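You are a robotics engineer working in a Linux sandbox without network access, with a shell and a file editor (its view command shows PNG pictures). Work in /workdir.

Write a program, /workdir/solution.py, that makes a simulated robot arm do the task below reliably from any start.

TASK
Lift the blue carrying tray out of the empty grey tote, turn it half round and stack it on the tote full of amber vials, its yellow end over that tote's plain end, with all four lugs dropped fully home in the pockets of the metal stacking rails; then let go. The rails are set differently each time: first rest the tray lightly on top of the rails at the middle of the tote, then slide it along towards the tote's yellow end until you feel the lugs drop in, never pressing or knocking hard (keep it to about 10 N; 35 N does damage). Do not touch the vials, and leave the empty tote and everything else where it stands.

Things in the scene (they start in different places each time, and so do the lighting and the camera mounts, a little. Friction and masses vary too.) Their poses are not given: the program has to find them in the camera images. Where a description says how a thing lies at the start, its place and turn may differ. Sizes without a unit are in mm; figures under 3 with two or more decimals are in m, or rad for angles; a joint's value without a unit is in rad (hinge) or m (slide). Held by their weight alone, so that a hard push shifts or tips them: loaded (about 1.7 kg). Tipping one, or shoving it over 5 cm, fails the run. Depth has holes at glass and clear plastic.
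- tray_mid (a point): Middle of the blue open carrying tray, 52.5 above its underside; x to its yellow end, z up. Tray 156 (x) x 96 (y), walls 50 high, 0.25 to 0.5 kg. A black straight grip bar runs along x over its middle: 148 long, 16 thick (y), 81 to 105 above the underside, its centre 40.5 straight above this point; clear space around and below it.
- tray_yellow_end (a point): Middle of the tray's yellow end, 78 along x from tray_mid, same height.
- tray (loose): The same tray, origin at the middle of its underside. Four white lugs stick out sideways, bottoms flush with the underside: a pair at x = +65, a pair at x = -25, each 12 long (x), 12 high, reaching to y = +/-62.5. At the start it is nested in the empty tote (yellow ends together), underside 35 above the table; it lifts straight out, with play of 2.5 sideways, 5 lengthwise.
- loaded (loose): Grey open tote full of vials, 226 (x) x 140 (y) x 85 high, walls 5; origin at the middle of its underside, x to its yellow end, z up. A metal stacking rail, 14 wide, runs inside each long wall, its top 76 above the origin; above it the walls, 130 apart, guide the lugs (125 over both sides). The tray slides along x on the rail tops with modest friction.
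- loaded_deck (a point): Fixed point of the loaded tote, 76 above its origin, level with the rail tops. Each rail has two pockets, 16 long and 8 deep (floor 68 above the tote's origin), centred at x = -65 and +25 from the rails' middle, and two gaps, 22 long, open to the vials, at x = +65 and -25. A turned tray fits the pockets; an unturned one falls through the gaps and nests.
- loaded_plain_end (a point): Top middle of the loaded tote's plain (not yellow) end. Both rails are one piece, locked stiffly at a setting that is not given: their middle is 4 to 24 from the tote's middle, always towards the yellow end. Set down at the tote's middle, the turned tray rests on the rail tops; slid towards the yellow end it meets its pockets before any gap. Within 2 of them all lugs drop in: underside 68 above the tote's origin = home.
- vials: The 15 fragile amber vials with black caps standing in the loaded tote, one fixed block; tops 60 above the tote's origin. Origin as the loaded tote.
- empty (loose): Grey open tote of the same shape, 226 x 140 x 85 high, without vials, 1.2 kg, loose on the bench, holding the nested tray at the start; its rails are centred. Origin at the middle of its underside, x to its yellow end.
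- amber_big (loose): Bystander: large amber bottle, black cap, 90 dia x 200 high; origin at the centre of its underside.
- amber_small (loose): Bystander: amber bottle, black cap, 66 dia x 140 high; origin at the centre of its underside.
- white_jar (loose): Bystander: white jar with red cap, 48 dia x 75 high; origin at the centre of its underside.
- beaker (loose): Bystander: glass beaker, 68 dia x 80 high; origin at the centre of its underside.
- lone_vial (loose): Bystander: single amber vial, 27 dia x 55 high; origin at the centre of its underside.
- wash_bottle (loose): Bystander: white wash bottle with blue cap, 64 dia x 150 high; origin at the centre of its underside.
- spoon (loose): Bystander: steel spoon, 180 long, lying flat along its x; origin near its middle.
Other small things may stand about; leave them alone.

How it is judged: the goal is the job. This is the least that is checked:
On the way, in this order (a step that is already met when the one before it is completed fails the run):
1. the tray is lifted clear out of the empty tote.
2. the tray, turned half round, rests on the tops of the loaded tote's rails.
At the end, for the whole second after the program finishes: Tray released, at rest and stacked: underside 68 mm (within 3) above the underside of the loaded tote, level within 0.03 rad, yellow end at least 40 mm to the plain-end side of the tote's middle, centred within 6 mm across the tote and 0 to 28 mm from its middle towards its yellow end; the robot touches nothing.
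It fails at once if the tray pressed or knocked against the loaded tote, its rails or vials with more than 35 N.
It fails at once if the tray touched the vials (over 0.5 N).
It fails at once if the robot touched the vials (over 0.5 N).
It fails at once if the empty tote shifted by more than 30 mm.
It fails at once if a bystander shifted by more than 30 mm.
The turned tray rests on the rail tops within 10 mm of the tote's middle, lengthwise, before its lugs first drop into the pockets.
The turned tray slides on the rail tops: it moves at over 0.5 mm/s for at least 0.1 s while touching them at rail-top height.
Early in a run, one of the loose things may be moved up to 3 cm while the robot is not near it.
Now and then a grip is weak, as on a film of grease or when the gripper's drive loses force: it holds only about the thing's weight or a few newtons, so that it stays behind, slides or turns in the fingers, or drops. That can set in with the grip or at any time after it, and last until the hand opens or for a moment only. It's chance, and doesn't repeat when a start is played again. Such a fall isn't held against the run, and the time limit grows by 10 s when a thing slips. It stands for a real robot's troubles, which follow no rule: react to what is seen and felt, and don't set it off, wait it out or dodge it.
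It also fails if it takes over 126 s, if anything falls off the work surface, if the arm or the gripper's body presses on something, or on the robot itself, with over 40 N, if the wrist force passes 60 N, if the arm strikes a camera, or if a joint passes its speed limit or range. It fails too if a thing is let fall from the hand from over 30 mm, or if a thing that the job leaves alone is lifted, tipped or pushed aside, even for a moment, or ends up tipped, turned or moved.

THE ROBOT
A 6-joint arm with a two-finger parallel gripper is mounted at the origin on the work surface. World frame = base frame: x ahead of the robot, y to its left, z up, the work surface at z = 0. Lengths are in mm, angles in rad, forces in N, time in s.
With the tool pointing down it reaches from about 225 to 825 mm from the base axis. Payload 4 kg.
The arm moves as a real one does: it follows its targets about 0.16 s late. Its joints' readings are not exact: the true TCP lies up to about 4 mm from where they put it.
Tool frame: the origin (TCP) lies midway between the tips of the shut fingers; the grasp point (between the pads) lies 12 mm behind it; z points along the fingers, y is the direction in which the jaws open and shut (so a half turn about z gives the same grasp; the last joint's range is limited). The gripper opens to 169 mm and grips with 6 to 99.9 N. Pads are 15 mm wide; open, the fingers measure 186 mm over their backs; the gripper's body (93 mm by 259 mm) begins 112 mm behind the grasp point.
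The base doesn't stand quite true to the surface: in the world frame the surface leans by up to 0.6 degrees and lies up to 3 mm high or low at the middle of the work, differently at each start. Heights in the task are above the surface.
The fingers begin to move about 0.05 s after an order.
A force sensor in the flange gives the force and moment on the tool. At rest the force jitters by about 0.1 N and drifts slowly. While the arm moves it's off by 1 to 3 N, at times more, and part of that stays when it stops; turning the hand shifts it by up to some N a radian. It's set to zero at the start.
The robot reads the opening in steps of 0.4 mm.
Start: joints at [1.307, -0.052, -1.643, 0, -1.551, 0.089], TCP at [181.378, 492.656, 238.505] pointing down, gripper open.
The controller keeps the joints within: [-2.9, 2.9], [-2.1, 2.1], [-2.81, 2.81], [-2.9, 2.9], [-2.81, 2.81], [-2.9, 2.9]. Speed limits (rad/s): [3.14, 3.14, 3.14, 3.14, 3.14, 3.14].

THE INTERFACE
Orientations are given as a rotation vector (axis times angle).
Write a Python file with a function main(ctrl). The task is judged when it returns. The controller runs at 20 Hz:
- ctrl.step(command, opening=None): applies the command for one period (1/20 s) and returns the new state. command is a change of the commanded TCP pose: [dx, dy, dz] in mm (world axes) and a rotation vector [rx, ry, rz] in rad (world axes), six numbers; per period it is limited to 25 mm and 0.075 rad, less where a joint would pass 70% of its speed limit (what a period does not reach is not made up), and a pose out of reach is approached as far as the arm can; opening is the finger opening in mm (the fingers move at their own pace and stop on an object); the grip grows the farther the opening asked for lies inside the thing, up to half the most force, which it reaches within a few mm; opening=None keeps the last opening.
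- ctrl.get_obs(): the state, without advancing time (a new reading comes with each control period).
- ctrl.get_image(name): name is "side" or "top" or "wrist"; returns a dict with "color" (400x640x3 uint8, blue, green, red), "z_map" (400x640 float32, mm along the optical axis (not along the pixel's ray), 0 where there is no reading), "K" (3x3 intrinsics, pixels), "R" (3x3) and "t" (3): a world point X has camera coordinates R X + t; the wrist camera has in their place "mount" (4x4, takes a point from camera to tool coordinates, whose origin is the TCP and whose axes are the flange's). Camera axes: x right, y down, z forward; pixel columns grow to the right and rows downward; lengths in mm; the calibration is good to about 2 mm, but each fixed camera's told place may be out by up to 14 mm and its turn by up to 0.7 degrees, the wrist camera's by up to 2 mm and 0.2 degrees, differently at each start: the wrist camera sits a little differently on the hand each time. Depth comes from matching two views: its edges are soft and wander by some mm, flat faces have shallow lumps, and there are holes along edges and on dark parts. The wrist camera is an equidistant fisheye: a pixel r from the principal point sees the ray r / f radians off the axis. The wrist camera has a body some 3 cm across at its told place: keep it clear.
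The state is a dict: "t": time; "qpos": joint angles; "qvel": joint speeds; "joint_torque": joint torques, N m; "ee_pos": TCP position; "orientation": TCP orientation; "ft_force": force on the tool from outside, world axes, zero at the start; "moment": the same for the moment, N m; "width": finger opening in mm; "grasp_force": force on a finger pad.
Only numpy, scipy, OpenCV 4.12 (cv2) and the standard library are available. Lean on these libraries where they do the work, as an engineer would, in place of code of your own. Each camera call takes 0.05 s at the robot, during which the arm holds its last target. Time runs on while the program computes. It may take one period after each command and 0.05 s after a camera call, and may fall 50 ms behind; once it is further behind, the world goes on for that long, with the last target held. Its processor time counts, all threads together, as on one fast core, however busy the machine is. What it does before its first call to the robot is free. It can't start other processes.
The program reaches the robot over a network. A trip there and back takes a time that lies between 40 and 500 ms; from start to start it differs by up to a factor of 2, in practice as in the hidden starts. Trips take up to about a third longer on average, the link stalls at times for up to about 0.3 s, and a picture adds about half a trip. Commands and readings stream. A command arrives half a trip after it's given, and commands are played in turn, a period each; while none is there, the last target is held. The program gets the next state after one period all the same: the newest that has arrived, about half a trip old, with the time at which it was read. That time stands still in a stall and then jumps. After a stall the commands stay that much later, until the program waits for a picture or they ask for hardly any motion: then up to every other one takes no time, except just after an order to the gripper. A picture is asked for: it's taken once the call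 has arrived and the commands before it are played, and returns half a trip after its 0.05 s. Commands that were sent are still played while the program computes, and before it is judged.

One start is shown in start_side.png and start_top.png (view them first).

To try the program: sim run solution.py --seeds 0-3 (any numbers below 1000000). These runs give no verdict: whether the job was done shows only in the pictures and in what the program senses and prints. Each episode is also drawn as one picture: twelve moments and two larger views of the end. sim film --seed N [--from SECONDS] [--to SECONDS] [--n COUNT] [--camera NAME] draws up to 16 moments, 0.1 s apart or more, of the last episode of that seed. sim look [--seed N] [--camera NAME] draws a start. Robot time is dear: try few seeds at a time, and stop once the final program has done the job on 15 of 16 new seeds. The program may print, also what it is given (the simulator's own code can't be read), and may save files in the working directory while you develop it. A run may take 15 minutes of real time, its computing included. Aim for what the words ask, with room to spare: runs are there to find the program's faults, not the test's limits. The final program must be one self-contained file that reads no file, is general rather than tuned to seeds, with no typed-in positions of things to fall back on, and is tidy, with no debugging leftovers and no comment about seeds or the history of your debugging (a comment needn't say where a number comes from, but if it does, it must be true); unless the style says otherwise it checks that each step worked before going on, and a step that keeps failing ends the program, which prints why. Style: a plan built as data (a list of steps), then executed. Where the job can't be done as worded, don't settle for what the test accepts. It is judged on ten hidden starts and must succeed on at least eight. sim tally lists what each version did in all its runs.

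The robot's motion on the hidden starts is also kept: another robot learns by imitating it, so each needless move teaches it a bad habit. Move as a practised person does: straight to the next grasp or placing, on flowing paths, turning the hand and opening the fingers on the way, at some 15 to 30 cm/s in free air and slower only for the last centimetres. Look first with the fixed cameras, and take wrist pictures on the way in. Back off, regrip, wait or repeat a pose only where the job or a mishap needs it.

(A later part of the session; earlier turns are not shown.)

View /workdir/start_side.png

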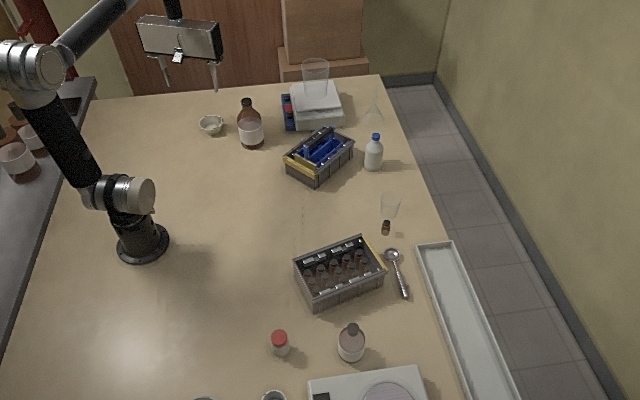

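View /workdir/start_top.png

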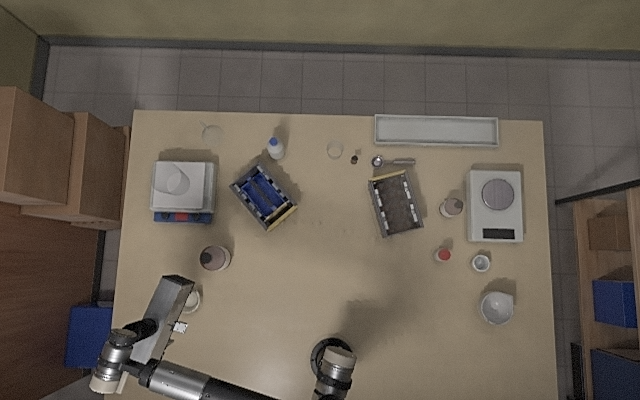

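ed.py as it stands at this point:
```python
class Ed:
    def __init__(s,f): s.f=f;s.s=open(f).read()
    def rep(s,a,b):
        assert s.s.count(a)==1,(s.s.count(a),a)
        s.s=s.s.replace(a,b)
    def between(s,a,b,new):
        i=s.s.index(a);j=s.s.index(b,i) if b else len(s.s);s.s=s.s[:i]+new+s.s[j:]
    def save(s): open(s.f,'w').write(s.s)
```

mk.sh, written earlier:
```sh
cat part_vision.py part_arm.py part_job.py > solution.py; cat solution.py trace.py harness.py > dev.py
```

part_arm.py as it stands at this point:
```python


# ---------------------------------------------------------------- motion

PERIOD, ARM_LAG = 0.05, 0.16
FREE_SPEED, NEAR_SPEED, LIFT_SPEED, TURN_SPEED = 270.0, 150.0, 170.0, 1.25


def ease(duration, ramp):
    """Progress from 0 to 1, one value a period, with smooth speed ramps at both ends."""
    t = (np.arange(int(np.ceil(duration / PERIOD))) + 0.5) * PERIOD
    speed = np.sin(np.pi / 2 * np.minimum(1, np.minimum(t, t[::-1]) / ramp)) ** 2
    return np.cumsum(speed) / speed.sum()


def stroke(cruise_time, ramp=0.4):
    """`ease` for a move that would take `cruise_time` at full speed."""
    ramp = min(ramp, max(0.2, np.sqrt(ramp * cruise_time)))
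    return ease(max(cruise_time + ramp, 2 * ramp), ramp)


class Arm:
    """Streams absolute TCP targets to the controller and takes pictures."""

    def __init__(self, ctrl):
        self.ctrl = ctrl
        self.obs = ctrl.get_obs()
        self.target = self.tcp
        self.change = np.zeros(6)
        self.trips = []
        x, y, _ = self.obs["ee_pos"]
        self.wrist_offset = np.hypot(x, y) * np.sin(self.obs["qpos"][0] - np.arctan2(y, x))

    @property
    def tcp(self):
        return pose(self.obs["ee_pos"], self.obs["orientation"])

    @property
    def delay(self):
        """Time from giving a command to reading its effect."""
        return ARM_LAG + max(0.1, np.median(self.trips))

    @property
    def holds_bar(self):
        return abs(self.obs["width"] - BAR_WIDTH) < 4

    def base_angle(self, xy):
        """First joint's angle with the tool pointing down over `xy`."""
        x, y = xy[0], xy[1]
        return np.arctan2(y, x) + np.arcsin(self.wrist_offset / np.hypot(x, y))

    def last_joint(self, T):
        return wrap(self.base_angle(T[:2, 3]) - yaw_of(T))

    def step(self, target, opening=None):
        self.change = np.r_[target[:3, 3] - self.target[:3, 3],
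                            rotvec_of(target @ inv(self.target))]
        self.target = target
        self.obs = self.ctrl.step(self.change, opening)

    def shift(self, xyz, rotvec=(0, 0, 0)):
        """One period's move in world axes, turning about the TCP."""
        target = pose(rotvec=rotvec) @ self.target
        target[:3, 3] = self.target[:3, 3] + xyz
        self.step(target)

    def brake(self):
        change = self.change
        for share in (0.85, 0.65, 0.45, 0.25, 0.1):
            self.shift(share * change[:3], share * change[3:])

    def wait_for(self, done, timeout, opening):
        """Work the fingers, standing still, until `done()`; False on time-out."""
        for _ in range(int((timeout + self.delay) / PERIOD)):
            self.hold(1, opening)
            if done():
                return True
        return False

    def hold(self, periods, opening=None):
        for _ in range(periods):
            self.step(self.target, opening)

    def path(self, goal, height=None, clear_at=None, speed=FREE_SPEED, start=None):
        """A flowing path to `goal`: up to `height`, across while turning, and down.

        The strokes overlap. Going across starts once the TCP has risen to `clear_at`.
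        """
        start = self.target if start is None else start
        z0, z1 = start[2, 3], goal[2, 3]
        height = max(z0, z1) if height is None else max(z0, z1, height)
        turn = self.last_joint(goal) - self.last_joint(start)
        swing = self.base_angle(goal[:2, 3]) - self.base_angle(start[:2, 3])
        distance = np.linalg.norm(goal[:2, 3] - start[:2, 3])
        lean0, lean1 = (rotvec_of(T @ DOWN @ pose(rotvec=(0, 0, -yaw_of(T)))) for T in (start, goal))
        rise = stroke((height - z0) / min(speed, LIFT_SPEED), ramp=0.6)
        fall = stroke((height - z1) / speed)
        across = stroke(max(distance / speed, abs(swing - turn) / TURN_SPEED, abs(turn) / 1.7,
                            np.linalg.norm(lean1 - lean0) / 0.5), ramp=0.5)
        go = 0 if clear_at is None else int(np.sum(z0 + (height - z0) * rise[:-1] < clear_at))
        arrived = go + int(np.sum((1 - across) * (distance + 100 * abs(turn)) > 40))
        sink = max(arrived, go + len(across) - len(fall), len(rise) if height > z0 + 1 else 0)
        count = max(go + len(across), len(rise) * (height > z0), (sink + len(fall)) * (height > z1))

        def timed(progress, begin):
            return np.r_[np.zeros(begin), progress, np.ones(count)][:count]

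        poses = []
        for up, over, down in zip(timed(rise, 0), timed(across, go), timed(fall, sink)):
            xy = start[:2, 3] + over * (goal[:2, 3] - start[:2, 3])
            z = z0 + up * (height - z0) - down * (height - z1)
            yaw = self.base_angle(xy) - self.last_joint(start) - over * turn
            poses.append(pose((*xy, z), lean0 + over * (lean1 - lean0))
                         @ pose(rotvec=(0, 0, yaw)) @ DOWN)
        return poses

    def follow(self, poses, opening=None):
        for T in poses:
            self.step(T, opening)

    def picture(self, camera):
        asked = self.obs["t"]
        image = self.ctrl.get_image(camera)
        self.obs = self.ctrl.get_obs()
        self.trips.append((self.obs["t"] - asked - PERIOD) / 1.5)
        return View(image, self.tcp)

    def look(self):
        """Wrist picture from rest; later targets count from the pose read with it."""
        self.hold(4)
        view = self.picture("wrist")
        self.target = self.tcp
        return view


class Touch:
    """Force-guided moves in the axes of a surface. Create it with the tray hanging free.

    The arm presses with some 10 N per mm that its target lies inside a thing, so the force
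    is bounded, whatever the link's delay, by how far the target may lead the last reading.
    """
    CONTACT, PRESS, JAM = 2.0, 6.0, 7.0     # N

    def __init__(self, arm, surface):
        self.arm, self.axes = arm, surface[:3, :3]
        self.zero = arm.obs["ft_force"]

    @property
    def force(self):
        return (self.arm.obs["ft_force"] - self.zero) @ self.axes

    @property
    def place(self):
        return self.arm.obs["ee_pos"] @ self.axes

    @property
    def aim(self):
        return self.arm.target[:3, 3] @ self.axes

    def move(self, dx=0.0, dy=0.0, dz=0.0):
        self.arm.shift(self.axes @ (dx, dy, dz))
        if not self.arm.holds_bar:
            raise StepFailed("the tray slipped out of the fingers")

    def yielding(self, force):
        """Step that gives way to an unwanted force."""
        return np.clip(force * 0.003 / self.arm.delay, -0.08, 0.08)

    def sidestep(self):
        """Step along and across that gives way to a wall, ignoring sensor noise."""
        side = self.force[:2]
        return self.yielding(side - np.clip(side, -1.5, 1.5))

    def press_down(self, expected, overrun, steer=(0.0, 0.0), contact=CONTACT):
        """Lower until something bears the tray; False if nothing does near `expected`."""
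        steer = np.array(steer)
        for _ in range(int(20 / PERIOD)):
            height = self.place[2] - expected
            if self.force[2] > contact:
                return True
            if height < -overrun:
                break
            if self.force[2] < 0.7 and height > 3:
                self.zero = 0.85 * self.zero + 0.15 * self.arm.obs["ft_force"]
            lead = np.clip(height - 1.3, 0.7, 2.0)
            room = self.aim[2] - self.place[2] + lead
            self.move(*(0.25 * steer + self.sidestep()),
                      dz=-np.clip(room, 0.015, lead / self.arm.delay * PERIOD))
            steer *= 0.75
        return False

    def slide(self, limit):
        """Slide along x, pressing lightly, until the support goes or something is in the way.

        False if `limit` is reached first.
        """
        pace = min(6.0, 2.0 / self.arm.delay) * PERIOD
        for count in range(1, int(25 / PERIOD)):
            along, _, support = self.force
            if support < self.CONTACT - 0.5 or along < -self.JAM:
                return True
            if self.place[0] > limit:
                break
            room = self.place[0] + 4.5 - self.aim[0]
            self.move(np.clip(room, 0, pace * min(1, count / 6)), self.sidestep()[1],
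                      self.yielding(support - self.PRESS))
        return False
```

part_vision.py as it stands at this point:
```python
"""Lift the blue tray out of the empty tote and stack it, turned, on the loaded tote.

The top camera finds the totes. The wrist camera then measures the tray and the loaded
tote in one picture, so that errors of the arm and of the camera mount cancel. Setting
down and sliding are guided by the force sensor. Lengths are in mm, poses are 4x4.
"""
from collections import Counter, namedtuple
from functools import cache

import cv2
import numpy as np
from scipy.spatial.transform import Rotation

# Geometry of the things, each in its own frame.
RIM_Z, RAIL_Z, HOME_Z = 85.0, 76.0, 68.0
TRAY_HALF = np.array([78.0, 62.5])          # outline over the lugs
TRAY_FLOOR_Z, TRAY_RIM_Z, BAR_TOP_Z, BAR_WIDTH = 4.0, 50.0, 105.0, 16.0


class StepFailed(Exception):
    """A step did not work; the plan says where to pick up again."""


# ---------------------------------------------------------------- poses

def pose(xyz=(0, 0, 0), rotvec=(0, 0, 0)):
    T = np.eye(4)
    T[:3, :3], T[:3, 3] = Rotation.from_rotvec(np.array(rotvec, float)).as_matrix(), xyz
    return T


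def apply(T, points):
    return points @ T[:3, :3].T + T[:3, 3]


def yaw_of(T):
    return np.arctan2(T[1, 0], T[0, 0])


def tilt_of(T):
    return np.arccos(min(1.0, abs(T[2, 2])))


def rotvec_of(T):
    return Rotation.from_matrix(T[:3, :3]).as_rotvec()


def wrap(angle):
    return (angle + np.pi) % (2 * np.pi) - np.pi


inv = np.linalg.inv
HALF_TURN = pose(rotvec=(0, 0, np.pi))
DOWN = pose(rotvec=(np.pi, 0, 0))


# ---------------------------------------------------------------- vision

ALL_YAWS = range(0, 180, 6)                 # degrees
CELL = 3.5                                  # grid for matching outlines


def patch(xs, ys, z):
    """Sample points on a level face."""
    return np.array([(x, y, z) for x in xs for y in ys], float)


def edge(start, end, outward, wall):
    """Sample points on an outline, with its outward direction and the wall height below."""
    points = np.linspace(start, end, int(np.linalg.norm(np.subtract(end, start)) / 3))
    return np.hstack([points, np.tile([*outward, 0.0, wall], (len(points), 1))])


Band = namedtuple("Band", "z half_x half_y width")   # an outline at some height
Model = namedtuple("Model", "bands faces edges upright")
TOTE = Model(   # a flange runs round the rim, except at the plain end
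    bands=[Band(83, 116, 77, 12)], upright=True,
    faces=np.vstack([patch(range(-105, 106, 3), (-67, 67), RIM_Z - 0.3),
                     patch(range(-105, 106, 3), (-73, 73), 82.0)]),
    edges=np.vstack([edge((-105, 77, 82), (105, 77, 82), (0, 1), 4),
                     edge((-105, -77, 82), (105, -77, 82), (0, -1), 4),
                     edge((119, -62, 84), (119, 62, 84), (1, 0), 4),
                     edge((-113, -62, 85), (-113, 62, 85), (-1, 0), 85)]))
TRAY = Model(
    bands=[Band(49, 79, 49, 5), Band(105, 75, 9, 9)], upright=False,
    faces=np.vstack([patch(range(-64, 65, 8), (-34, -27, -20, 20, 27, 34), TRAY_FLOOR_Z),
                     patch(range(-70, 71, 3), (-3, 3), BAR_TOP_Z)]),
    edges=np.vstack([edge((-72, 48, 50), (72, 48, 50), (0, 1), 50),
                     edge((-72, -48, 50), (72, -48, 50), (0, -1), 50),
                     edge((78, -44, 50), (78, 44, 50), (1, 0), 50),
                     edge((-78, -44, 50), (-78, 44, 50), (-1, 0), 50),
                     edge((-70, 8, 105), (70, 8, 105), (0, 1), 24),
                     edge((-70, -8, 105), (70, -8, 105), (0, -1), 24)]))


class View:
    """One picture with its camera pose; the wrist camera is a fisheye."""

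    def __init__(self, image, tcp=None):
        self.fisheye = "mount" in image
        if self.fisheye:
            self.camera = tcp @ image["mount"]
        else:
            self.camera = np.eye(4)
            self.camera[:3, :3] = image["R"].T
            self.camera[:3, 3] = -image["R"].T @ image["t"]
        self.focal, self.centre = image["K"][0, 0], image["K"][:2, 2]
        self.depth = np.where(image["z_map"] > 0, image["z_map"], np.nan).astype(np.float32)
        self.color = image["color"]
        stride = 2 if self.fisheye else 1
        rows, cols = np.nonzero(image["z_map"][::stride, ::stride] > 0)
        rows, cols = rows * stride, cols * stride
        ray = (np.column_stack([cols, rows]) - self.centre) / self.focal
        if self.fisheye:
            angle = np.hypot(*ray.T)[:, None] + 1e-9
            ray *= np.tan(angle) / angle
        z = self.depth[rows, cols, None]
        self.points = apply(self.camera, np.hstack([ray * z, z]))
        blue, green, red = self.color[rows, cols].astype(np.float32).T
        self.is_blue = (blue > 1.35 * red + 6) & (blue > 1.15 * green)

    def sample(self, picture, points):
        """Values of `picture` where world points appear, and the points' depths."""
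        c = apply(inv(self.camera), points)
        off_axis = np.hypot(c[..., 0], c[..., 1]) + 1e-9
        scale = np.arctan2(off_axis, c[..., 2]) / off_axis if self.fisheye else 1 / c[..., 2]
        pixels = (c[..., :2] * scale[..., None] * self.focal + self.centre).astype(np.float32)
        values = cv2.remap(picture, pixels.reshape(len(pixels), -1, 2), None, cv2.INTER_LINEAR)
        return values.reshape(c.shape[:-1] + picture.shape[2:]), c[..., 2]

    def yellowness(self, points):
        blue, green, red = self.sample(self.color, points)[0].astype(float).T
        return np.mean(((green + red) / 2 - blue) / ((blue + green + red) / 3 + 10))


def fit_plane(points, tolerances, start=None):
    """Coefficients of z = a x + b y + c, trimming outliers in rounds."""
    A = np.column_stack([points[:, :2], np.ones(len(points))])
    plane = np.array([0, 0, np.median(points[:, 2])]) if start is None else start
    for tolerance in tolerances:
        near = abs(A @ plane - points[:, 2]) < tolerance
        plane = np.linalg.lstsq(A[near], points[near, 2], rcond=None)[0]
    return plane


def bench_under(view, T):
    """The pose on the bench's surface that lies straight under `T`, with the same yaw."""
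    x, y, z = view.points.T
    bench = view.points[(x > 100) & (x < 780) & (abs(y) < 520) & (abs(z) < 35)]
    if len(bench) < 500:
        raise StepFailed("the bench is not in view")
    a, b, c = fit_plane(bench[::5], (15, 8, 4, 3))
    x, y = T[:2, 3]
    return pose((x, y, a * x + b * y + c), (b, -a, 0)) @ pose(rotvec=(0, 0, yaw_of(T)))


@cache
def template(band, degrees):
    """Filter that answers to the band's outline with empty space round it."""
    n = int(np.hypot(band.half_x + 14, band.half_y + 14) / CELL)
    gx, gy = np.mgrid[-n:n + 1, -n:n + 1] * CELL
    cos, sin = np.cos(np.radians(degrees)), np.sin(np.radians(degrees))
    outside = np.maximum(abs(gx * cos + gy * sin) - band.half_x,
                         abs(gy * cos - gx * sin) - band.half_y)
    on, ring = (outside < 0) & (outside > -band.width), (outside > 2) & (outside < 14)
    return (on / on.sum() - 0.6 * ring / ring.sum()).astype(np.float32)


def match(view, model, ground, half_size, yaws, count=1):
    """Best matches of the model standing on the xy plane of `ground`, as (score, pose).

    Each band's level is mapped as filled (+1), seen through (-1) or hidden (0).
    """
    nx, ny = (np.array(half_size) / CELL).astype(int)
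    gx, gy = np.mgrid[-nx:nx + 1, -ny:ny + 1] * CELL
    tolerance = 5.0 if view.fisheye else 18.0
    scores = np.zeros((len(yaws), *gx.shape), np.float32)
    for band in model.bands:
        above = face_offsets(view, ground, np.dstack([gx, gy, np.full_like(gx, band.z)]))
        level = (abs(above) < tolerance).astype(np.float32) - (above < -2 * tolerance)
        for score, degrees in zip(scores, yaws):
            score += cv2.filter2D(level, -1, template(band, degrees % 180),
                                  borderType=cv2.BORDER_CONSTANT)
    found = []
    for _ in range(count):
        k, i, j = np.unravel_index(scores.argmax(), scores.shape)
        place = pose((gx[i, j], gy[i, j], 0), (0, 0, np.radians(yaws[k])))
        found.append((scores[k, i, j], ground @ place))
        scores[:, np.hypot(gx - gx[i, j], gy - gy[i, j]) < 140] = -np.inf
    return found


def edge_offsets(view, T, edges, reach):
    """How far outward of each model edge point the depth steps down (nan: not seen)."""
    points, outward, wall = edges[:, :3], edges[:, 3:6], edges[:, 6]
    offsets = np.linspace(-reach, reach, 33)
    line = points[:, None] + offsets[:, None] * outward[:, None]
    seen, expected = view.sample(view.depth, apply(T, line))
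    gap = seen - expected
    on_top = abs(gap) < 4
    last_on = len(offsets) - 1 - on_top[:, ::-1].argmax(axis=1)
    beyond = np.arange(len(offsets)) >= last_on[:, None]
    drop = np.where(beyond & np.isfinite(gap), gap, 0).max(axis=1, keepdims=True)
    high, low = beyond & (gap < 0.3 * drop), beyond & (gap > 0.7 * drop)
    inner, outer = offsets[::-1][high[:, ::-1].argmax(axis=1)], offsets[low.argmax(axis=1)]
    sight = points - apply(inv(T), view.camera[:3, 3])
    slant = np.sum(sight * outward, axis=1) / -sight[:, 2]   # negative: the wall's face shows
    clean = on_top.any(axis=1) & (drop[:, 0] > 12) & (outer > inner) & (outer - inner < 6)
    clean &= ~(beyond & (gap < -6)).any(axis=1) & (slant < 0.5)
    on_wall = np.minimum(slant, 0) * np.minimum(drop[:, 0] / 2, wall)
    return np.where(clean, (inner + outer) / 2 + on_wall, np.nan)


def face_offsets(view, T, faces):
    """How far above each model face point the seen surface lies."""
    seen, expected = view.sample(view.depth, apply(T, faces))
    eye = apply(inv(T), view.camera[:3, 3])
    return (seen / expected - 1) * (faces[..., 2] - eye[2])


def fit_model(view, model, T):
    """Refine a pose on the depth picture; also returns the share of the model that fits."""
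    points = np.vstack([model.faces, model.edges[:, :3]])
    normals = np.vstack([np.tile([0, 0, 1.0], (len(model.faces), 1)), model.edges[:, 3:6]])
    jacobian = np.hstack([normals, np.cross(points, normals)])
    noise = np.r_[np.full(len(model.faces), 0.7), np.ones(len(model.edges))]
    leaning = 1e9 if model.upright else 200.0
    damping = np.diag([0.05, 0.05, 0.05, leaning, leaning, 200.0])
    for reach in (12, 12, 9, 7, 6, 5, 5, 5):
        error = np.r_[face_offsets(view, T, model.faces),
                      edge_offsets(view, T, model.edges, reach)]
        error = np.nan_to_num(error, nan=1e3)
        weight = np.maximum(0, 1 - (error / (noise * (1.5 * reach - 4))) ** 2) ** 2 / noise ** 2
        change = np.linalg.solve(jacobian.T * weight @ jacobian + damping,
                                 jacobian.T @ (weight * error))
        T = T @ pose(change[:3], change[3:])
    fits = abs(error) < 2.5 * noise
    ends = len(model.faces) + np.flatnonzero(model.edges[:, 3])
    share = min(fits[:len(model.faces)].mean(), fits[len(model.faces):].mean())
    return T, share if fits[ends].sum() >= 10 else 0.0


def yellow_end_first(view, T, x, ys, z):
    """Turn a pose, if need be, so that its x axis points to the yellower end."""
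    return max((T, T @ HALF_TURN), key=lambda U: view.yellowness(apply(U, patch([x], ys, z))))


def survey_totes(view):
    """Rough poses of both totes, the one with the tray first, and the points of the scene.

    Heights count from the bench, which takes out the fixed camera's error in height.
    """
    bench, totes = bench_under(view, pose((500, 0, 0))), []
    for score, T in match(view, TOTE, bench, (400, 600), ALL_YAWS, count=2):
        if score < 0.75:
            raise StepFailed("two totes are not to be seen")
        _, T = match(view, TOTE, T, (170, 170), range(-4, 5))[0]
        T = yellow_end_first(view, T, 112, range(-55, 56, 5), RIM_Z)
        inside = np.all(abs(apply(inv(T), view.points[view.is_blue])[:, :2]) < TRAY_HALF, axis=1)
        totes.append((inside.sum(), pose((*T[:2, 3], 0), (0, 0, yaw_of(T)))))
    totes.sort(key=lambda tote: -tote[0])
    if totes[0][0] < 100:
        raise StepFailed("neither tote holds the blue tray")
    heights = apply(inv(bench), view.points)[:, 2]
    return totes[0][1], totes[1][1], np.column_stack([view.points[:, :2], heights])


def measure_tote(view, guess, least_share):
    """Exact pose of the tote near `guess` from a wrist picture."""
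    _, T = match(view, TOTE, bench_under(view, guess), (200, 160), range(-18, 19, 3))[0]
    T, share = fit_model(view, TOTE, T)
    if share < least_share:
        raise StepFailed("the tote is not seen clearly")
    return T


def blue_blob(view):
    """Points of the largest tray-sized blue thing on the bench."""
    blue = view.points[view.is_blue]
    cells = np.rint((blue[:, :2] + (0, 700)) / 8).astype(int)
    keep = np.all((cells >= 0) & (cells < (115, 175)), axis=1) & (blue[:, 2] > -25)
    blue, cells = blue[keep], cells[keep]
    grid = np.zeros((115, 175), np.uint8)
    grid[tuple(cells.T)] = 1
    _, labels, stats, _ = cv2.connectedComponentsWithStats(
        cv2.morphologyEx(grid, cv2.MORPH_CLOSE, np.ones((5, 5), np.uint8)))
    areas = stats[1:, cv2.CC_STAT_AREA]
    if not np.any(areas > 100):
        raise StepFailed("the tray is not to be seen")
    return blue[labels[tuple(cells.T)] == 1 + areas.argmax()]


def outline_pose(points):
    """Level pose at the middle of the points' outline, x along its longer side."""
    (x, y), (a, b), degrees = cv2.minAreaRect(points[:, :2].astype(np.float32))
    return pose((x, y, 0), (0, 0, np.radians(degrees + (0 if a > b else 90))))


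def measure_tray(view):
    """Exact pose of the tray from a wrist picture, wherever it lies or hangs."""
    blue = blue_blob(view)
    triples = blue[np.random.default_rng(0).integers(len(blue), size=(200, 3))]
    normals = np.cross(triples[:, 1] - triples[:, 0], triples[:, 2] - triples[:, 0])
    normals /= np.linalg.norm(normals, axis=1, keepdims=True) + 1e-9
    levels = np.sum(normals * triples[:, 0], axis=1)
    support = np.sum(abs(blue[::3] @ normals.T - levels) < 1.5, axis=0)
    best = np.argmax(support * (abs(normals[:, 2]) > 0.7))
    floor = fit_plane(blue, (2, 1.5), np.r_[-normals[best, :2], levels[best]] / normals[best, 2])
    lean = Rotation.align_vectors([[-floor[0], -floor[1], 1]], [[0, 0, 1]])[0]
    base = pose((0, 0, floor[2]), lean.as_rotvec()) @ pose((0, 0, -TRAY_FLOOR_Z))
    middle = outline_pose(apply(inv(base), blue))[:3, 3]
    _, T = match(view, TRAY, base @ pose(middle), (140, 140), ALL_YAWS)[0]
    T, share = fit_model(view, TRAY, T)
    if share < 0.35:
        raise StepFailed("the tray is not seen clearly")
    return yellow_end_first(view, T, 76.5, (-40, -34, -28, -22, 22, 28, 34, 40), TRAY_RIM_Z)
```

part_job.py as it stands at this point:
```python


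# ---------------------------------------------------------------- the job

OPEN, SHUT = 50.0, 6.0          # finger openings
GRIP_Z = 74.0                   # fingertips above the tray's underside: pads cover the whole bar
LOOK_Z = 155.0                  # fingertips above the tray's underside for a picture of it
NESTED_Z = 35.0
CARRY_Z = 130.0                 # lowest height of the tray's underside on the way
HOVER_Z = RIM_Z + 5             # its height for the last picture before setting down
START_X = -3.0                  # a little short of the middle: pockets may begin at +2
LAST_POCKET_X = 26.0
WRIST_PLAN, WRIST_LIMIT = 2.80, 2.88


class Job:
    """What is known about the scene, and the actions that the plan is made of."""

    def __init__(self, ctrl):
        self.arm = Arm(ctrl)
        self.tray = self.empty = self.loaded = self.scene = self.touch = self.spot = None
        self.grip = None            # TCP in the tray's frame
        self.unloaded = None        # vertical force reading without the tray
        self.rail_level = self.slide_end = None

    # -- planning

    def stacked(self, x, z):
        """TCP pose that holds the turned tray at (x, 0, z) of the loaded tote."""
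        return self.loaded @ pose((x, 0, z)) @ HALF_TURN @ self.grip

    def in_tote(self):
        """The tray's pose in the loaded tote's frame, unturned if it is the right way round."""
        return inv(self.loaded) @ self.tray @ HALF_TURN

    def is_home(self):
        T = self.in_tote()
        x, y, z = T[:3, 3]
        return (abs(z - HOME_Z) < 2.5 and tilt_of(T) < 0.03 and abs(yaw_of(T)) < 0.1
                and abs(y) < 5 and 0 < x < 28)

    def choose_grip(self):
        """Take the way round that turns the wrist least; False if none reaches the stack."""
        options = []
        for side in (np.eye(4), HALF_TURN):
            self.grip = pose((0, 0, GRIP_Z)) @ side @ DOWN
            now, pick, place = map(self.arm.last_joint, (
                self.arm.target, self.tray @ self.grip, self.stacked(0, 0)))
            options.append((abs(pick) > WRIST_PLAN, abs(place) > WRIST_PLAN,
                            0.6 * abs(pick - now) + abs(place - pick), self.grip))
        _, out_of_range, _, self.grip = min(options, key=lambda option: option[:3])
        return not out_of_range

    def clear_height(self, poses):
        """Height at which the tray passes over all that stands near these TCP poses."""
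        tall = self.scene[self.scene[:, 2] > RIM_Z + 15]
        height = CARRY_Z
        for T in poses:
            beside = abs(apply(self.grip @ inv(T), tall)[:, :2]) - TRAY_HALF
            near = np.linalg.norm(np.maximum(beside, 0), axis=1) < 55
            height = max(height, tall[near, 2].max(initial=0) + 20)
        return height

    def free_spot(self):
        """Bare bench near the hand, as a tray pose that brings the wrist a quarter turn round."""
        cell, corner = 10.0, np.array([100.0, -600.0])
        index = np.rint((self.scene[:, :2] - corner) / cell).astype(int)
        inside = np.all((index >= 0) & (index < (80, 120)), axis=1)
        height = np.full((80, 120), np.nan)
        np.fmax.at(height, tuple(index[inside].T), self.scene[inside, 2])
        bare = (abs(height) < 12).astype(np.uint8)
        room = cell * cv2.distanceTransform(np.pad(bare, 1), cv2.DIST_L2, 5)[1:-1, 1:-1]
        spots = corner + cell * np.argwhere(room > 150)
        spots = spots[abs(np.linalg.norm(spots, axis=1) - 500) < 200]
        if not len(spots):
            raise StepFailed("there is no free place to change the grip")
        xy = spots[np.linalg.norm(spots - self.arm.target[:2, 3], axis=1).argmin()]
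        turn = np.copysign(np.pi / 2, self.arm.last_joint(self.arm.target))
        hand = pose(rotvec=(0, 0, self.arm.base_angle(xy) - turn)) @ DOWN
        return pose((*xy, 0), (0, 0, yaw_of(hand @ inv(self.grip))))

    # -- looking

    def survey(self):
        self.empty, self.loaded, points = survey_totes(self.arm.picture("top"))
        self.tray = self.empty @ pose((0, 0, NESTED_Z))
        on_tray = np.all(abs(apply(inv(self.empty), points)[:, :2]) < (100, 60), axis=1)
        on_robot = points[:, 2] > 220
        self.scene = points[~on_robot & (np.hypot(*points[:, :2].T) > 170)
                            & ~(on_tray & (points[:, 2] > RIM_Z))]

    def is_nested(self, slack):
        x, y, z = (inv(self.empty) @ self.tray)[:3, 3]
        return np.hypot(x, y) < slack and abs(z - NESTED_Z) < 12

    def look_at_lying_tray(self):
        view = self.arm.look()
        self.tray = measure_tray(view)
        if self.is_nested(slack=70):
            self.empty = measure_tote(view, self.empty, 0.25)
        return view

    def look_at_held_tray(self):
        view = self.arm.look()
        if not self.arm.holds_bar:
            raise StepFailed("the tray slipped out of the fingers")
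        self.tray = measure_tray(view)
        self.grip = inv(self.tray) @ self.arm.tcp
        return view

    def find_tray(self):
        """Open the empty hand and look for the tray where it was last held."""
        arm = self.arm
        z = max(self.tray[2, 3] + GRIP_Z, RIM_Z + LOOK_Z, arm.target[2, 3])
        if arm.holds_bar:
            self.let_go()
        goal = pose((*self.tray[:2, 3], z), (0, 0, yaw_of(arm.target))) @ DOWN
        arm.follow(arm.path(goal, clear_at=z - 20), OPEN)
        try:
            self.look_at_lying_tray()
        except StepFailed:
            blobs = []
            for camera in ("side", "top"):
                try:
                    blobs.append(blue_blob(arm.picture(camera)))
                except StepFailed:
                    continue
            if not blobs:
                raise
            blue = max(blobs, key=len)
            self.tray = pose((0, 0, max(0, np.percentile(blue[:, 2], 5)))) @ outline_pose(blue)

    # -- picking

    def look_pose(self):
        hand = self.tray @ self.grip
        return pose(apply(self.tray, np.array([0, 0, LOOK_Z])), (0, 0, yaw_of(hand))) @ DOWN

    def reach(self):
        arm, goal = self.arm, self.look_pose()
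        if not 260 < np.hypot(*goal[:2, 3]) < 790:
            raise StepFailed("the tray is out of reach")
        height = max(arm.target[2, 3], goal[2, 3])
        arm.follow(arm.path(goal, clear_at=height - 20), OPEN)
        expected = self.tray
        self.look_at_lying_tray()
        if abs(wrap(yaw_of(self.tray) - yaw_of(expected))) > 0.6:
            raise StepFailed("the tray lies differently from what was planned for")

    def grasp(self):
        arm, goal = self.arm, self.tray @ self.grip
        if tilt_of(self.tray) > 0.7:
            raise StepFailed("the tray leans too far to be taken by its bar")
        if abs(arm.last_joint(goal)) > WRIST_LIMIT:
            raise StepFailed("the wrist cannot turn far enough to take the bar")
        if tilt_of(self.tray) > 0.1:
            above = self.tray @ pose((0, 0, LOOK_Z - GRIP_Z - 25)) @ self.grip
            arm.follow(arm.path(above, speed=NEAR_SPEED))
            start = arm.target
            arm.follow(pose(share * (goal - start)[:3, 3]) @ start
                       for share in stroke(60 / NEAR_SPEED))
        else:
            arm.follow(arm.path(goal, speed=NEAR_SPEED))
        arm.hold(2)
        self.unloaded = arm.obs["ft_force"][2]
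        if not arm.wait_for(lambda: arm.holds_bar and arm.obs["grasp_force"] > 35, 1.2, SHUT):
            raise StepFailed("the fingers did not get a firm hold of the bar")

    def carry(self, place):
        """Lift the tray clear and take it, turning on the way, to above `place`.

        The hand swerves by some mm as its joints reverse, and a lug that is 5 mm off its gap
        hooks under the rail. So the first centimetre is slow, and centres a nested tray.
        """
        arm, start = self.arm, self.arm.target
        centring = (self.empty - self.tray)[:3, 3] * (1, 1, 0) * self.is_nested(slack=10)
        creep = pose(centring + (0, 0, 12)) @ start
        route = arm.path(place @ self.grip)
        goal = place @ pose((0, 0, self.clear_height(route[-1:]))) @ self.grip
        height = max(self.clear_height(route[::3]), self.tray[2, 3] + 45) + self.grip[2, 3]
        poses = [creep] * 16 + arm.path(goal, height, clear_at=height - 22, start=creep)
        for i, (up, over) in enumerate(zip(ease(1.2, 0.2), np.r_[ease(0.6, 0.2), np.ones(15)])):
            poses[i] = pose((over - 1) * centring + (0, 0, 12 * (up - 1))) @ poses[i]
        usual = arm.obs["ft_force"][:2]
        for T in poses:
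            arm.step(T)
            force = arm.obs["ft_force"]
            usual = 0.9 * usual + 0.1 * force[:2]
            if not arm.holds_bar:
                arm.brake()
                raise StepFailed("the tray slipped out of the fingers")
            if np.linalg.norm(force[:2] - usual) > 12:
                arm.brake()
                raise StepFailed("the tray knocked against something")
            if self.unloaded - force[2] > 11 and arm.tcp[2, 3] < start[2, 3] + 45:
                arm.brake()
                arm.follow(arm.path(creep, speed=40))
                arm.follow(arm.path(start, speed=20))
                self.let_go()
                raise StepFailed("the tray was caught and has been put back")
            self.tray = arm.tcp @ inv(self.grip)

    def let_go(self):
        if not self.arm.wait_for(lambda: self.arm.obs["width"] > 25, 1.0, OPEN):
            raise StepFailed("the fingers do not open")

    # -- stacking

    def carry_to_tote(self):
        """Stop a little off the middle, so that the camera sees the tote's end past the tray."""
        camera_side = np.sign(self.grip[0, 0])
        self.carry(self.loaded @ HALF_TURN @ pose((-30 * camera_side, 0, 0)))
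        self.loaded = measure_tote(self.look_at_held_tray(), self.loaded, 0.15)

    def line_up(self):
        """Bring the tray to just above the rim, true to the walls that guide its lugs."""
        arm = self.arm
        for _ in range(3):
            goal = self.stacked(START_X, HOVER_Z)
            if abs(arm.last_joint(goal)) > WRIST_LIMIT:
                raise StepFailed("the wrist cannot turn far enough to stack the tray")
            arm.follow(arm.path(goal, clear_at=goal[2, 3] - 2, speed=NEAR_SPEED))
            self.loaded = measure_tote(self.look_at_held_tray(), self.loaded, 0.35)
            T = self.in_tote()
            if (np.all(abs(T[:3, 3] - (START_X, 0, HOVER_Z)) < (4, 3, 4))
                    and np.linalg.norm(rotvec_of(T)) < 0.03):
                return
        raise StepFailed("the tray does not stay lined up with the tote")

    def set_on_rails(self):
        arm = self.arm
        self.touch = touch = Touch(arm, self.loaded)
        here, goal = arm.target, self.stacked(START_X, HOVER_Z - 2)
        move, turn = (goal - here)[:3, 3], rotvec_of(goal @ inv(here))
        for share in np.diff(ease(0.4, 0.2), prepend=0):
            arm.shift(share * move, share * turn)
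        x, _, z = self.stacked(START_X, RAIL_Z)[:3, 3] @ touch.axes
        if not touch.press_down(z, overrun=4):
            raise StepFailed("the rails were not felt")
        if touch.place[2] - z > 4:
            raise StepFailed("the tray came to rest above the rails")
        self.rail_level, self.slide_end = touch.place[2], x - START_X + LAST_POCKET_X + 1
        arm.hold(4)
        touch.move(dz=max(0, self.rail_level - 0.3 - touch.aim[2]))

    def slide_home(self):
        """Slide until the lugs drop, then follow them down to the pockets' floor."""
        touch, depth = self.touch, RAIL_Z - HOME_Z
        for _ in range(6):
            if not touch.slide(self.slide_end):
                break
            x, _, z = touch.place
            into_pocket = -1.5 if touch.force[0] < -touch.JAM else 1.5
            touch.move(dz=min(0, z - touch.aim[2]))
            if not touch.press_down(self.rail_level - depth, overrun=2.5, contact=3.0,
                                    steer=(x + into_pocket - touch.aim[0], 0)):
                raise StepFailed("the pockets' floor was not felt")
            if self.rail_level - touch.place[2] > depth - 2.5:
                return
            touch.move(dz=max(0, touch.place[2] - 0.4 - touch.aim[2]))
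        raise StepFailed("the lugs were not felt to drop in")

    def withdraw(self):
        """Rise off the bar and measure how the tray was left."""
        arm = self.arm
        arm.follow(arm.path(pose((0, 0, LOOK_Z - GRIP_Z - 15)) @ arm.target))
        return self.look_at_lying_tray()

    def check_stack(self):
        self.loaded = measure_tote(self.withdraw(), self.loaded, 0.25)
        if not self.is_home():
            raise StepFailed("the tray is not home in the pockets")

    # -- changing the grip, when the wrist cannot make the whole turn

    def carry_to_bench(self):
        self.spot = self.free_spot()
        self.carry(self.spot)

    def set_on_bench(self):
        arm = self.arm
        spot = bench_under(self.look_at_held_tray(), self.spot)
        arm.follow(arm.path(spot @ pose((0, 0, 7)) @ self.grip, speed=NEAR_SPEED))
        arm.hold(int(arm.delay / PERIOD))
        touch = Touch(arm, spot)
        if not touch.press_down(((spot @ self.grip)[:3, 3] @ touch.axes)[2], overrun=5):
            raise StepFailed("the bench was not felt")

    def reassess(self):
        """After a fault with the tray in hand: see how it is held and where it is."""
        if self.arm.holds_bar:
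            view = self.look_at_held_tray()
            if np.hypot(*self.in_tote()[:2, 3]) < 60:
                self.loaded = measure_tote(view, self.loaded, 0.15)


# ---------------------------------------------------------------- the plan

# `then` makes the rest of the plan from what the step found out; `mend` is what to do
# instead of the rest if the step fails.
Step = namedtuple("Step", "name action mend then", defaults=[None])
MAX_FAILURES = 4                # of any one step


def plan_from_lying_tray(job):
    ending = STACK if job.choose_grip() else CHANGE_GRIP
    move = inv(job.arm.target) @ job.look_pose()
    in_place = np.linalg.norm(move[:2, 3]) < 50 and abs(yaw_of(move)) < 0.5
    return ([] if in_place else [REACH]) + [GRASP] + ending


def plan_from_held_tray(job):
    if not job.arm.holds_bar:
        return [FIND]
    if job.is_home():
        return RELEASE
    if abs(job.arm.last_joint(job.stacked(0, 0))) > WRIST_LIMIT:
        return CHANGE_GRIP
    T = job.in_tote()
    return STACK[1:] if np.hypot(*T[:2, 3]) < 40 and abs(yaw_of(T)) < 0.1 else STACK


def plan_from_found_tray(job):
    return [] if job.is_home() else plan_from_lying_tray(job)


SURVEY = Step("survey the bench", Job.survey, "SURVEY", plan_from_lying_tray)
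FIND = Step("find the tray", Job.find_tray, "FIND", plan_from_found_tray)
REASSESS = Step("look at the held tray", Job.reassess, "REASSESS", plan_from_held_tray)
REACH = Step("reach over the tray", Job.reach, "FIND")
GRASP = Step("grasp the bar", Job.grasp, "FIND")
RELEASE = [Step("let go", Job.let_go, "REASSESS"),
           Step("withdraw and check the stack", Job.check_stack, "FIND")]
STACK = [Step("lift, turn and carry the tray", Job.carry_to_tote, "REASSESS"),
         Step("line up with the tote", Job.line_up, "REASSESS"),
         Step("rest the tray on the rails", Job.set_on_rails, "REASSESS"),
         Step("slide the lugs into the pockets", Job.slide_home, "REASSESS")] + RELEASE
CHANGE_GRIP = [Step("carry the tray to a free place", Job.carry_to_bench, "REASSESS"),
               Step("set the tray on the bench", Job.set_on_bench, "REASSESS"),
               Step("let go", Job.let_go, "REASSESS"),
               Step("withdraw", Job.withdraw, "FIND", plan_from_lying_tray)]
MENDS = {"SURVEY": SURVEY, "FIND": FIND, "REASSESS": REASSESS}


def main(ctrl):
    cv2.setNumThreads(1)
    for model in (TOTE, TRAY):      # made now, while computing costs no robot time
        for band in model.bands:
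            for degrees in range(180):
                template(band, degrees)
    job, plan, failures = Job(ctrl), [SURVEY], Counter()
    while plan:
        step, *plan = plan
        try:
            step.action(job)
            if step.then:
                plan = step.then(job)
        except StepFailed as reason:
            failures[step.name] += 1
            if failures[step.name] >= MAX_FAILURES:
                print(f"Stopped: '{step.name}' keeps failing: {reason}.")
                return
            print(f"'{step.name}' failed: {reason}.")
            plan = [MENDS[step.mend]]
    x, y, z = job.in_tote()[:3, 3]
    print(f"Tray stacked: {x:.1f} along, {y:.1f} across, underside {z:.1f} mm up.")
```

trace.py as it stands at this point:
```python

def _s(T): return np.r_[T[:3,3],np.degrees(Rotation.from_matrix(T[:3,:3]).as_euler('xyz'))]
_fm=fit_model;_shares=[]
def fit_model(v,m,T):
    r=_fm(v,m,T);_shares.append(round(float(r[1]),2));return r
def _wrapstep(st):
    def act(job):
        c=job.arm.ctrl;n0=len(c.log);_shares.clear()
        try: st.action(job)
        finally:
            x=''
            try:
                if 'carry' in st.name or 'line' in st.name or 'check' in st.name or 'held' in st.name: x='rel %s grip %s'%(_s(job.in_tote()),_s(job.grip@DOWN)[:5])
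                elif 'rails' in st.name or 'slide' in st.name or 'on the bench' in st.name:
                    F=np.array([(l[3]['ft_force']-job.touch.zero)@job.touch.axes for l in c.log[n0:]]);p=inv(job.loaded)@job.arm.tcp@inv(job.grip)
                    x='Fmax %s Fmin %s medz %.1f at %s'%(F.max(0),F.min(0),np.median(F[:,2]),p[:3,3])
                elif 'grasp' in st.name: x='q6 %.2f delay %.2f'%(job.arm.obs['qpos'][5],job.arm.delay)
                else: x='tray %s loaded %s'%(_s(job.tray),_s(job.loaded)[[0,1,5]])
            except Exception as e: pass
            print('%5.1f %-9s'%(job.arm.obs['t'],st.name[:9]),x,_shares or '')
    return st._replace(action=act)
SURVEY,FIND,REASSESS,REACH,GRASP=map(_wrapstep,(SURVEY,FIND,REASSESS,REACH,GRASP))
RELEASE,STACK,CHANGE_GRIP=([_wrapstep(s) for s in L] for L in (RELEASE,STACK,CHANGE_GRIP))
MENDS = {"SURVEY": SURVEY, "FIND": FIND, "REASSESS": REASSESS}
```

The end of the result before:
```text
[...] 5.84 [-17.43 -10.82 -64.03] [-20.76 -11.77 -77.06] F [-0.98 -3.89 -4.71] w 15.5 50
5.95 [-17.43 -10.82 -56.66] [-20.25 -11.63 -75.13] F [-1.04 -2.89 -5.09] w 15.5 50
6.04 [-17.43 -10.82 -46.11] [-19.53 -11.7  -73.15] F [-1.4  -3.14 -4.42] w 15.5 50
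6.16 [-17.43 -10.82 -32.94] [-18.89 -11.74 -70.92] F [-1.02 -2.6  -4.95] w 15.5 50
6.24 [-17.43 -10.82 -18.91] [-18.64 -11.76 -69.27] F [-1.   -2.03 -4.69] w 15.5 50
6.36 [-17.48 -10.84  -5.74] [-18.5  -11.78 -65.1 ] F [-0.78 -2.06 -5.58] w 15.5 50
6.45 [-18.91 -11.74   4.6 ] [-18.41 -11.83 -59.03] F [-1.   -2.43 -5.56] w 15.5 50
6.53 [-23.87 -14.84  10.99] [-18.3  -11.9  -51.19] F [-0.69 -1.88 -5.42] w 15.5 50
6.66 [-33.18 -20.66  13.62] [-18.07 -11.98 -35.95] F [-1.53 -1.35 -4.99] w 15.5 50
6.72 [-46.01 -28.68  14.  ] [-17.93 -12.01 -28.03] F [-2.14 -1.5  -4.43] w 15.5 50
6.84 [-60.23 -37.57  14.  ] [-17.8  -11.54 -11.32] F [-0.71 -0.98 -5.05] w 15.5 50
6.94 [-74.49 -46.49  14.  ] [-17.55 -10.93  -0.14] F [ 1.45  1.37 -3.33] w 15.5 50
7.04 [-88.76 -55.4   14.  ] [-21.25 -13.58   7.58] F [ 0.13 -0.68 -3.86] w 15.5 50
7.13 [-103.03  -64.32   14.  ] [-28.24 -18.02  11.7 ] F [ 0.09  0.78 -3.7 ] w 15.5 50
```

```bash
cd /workdir; python - <<'E'
from ed import Ed
e=Ed('part_arm.py')
e.rep("        self.target = self.tcp\n        self.change","        self.target = START if np.allclose(START, self.tcp, atol=4) else self.tcp\n        self.change")
e.rep("\n\n\ndef ease","\n# The controller's first target, from the robot's data; the readings lie a little off it.\nSTART = pose((181.378, 492.656, 238.505), (0, 0, 1.307 - 0.089)) @ DOWN\n\n\ndef ease")
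e.between('        """Wrist picture from rest;','\n\nclass Touch','''        """Wrist picture, once the arm has caught up with its target."""
        self.hold(4)
        return self.picture("wrist")
''')
e.rep('''        self.zero = arm.obs["ft_force"]\n''','''        self.zero = arm.obs["ft_force"]\n''')
e.between("    def yielding(",None,'''    def sidestep(self):
        """Step along and across that gives way to a wall, ignoring sensor noise."""
        side = self.force[:2]
        return np.clip((side - np.clip(side, -1.5, 1.5)) * 0.003 / self.arm.delay, -0.08, 0.08)

    def press_down(self, expected, overrun, contact=CONTACT):
        """Lower until something bears the tray; False if nothing does near `expected`."""
        for _ in range(int(20 / PERIOD)):
            height = self.place[2] - expected
            if self.force[2] > contact:
                return True
            if height < -overrun:
                break
            if self.force[2] < 1.2 and height > 3:
                self.zero = 0.85 * self.zero + 0.15 * self.arm.obs["ft_force"]
            lead = np.clip(height - 1.0, 0.65, 2.0)
            room = self.aim[2] - self.place[2] + lead
            self.move(*self.sidestep(), dz=-np.clip(room, 0.005, lead / self.arm.delay * PERIOD))
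        return False

    def slide(self, limit):
        """Slide along x, pressing lightly, until the support goes or something is in the way.

        Returns the x at which the lugs should be amid their pockets, None if `limit` comes
        first. The hand eases off at the start, as its joints' friction then presses it down.
        """
        pace, borne_at = min(5.0, 1.7 / self.arm.delay) * PERIOD, self.place[0]
        for count in range(int(25 / PERIOD)):
            x, _, z = self.place
            along, _, support = self.force
            if support < self.CONTACT - 0.5:
                return borne_at + POCKET_PLAY
            if along < -self.JAM:
                return x - POCKET_PLAY
            if x > limit:
                break
            borne_at = x
            ease_off = 0.015 * (support - self.PRESS) + (0.5 if count < 10 else 0)
            step = pace * np.clip((count - 3) / 8, 0, 1)
            self.move(min(step, max(x + 5 - self.aim[0], 0.03)), self.sidestep()[1],
                      z + ease_off - self.aim[2])
        return None
''')
e.rep("CONTACT, PRESS, JAM = 2.0, 6.0, 7.0","CONTACT, PRESS, JAM = 2.0, 6.0, 7.5")
e.save()
e=Ed('part_vision.py')
e.rep("TRAY_HALF =","POCKET_PLAY = 2.0                           # either way, of a lug in its pocket\nTRAY_HALF =")
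e.save()
e=Ed('part_job.py')
e.rep('''        arm.hold(4)
        touch.move(dz=max(0, self.rail_level - 0.3 - touch.aim[2]))
''','''        arm.hold(2)
''')
e.between("            if not touch.slide(self","        raise StepFailed(\"the lugs were not",'''            pocket = touch.slide(self.slide_end)
            if pocket is None:
                break
            touch.move(dx=pocket - touch.aim[0], dz=min(self.rail_level, touch.place[2] + 1)
                       - touch.aim[2])
            self.arm.hold(int(self.arm.delay / PERIOD))
            if not touch.press_down(self.rail_level - depth, overrun=2.5, contact=2.5):
                raise StepFailed("the pockets' floor was not felt")
            if self.rail_level - touch.place[2] > depth - 2.5:
                return
''')
e.save()
e=Ed('trace.py')
e.rep("x='q6 %.2f delay %.2f'%(job.arm.obs['qpos'][5],job.arm.delay)","x='q6 %.2f delay %.2f err %s in tote %s'%(job.arm.obs['qpos'][5],job.arm.delay,(inv(job.arm.target)@job.arm.tcp)[:3,3],(inv(job.empty)@job.tray)[:3,3])")
e.rep("_s(job.grip@DOWN)[:5])","_s(job.grip@DOWN)[:5])+(' pull %.1f'%max(job.unloaded-l[3]['ft_force'][2] for l in c.log[n0:]) if 'carry' in st.name else '')")
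e.save()
E
sh mk.sh; sim run dev.py --seeds 14-17
```

```text
seed 14: ran (32.9 s, 0.54 s of it while the program computed)
  peaks (forces smoothed over 0.04 s; joint_speed as a share of its limit): {'wrist_N': 7.5, 'joint_speed': 0.45}
  printed:
      0.4 survey th tray [612.  227.5  35.    0.    0.  100. ] loaded [ 601.49 -237.99   14.  ] 
      4.1 reach ove tray [612.69 217.19  35.42  -0.3    0.12  98.99] loaded [ 601.49 -237.99   14.  ] [0.74, 0.72]
      5.9 grasp the q6 1.83 delay 0.44 err [ 0.45 -0.46 -0.32] in tote [ 0.56  0.39 34.88] 
     10.3 lift, tur rel [-44.28  21.28 130.13  -0.13   0.54   1.58] grip [-0.09 -0.19 72.78  0.1  -0.21] pull 5.0 [0.61, 0.57]
     12.1 line up w rel [-2.45 -1.22 89.79 -0.03 -0.21  0.44] grip [-0.62 -0.11 72.85  0.21 -0.01] [0.63, 0.72]
     17.0 rest the  Fmax [0.51 0.9  2.72] Fmin [-0.46 -0.28 -0.85] medz -0.2 at [-3.02  0.1  76.84] 
     29.0 slide the Fmax [ 0.81  1.62 10.04] Fmin [-3.24 -0.48 -0.84] medz 8.6 at [19.27  0.27 68.83] 
     29.5 let go    tray [ 617.28 -258.08   92.72    0.16    0.61 -167.41] loaded [ 620.06 -256.43   12.16] 
     31.3 withdraw  rel [18.55  0.17 67.89 -0.01  0.03 -0.23] grip [-0.62 -0.11 72.85  0.21 -0.01] [0.75, 0.62]
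    Tray stacked: 18.6 along, 0.2 across, underside 67.9 mm up.
    saved /workdir/data/r_27875.pkl
seed 15: ran (40.37 s, 0.54 s of it while the program computed)
  peaks (forces smoothed over 0.04 s; joint_speed as a share of its limit): {'wrist_N': 7.24, 'joint_speed': 0.34}
  printed:
      0.5 survey th tray [ 615.49 -188.98   35.      0.      0.    -58.  ] loaded [626.   199.49 -16.  ] 
      5.2 reach ove tray [ 620.47 -196.72   33.8     0.49    0.61  -58.87] loaded [626.   199.49 -16.  ] [0.73, 0.71]
      7.1 grasp the q6 0.78 delay 0.50 err [-0.62  1.15 -0.32] in tote [ 3.59  0.27 34.91] 
     13.1 lift, tur rel [ 14.02 -12.85 129.92  -0.56   0.12  -0.55] grip [-2.03 -2.11 73.29 -0.13  0.22] pull 7.4 [0.62, 0.55]
     14.8 line up w rel [-4.37  0.54 88.44 -0.14 -0.04  0.53] grip [-2.57 -2.07 73.2  -0.05  0.  ] [0.62, 0.72]
     21.7 rest the  Fmax [0.67 0.53 2.14] Fmin [-0.45 -0.79 -0.77] medz -0.1 at [-2.92  0.07 75.81] 
     36.0 slide the Fmax [0.45 0.37 9.39] Fmin [-2.58 -1.61 -0.71] medz 6.2 at [19.93  0.12 67.84] 
     36.8 let go    tray [638.57 208.39  91.77  -0.56   0.17 164.74] loaded [643.1  207.66 -15.8 ] 
     38.8 withdraw  rel [20.66  0.51 67.87  0.33  0.05 -0.21] grip [-2.57 -2.07 73.2  -0.05  0.  ] [0.76, 0.78]
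    Tray stacked: 20.7 along, 0.5 across, underside 67.9 mm up.
    saved /workdir/data/r_53090.pkl
seed 16: ran (33.89 s, 0.53 s of it while the program computed)
  peaks (forces smoothed over 0.04 s; joint_speed as a share of its limit): {'wrist_N': 7.93, 'joint_speed': 0.36}
  printed:
      0.4 survey th tray [412.5  290.48  35.     0.     0.   112.  ] loaded [ 528.   -171.49   -6.  ] 
      3.9 reach ove tray [422.14 307.4   39.22   0.11  -0.07 112.94] loaded [ 528.   -171.49   -6.  ] [0.76, 0.67]
      5.7 grasp the q6 1.89 delay 0.46 err [-0.34  0.35 -0.28] in tote [ 1.76 -0.7  34.99] 
     10.2 lift, tur rel [-31.6    4.21 124.86  -0.01  -0.18  -0.96] grip [ 0.83  0.41 73.21  0.15  0.11] pull 6.3 [0.61, 0.69]
     11.7 line up w rel [-3.03 -0.98 89.15  0.09  0.17  0.36] grip [ 0.93  0.47 73.22  0.14 -0.06] [0.63, 0.74]
     18.1 rest the  Fmax [0.59 0.66 2.82] Fmin [-0.88 -0.65 -0.56] medz 0.0 at [-2.96 -0.13 75.57] 
     30.1 slide the Fmax [ 0.52  0.89 11.76] Fmin [-4.1  -1.   -1.03] medz 6.8 at [18.44 -0.03 67.64] 
     30.6 let go    tray [ 526.98 -175.28   96.82    0.17   -0.18  174.85] loaded [ 530.02 -174.99   -5.51] 
     32.3 withdraw  rel [18.13 -0.58 67.78 -0.04 -0.06  0.21] grip [ 0.93  0.47 73.22  0.14 -0.06] [0.72, 0.66]
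    Tray stacked: 18.1 along, -0.6 across, underside 67.8 mm up.
    saved /workdir/data/r_55212.pkl
seed 17: ran (43.06 s, 0.54 s of it while the program computed)
  peaks (forces smoothed over 0.04 s; joint_speed as a share of its limit): {'wrist_N': 12.19, 'joint_speed': 0.34}
  printed:
      0.5 survey th tray [ 492.98 -129.12   35.      0.      0.      6.  ] loaded [622.87 143.47  -4.  ] 
      5.0 reach ove tray [ 506.03 -142.83   38.83    0.56   -0.32    5.39] loaded [622.87 143.47  -4.  ] [0.76, 0.69]
      6.9 grasp the q6 -0.29 delay 0.57 err [ 0.55 -0.13 -0.26] in tote [ 0.71 -0.1  34.93] 
     12.3 lift, tur rel [ 17.19  28.46 123.63  -0.43  -0.14   0.36] grip [ 1.22 -0.31 73.66  0.35 -0.11] pull 6.2 [0.58, 0.57]
     14.0 line up w rel [-2.87 -1.38 89.36 -0.12  0.16 -0.33] grip [ 1.29 -0.45 73.59  0.34 -0.13] [0.6, 0.72]
     22.0 rest the  Fmax [0.76 0.56 3.03] Fmin [-0.79 -0.83 -1.33] medz -0.4 at [-2.95 -0.16 75.74] 
     38.7 slide the Fmax [ 0.61  0.46 13.72] Fmin [-5.17 -4.16 -0.96] medz 11.7 at [23.48 -1.05 67.82] 
     39.4 let go    tray [631.82 115.48  96.82  -0.8   -0.   175.37] loaded [635.15 118.04  -4.31] 
     41.3 withdraw  rel [22.92  1.46 67.72  0.2   0.04  0.53] grip [ 1.29 -0.45 73.59  0.34 -0.13] [0.74, 0.76]
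    Tray stacked: 22.9 along, 1.5 across, underside 67.7 mm up.
    saved /workdir/data/r_60799.pkl
seed 14 drawn, picture: /workdir/pics/film_19_14.png
seed 15 drawn, picture: /workdir/pics/film_19_15.png
seed 16 drawn, picture: /workdir/pics/film_19_16.png
seed 17 drawn, picture: /workdir/pics/film_19_17.png
4 run
```

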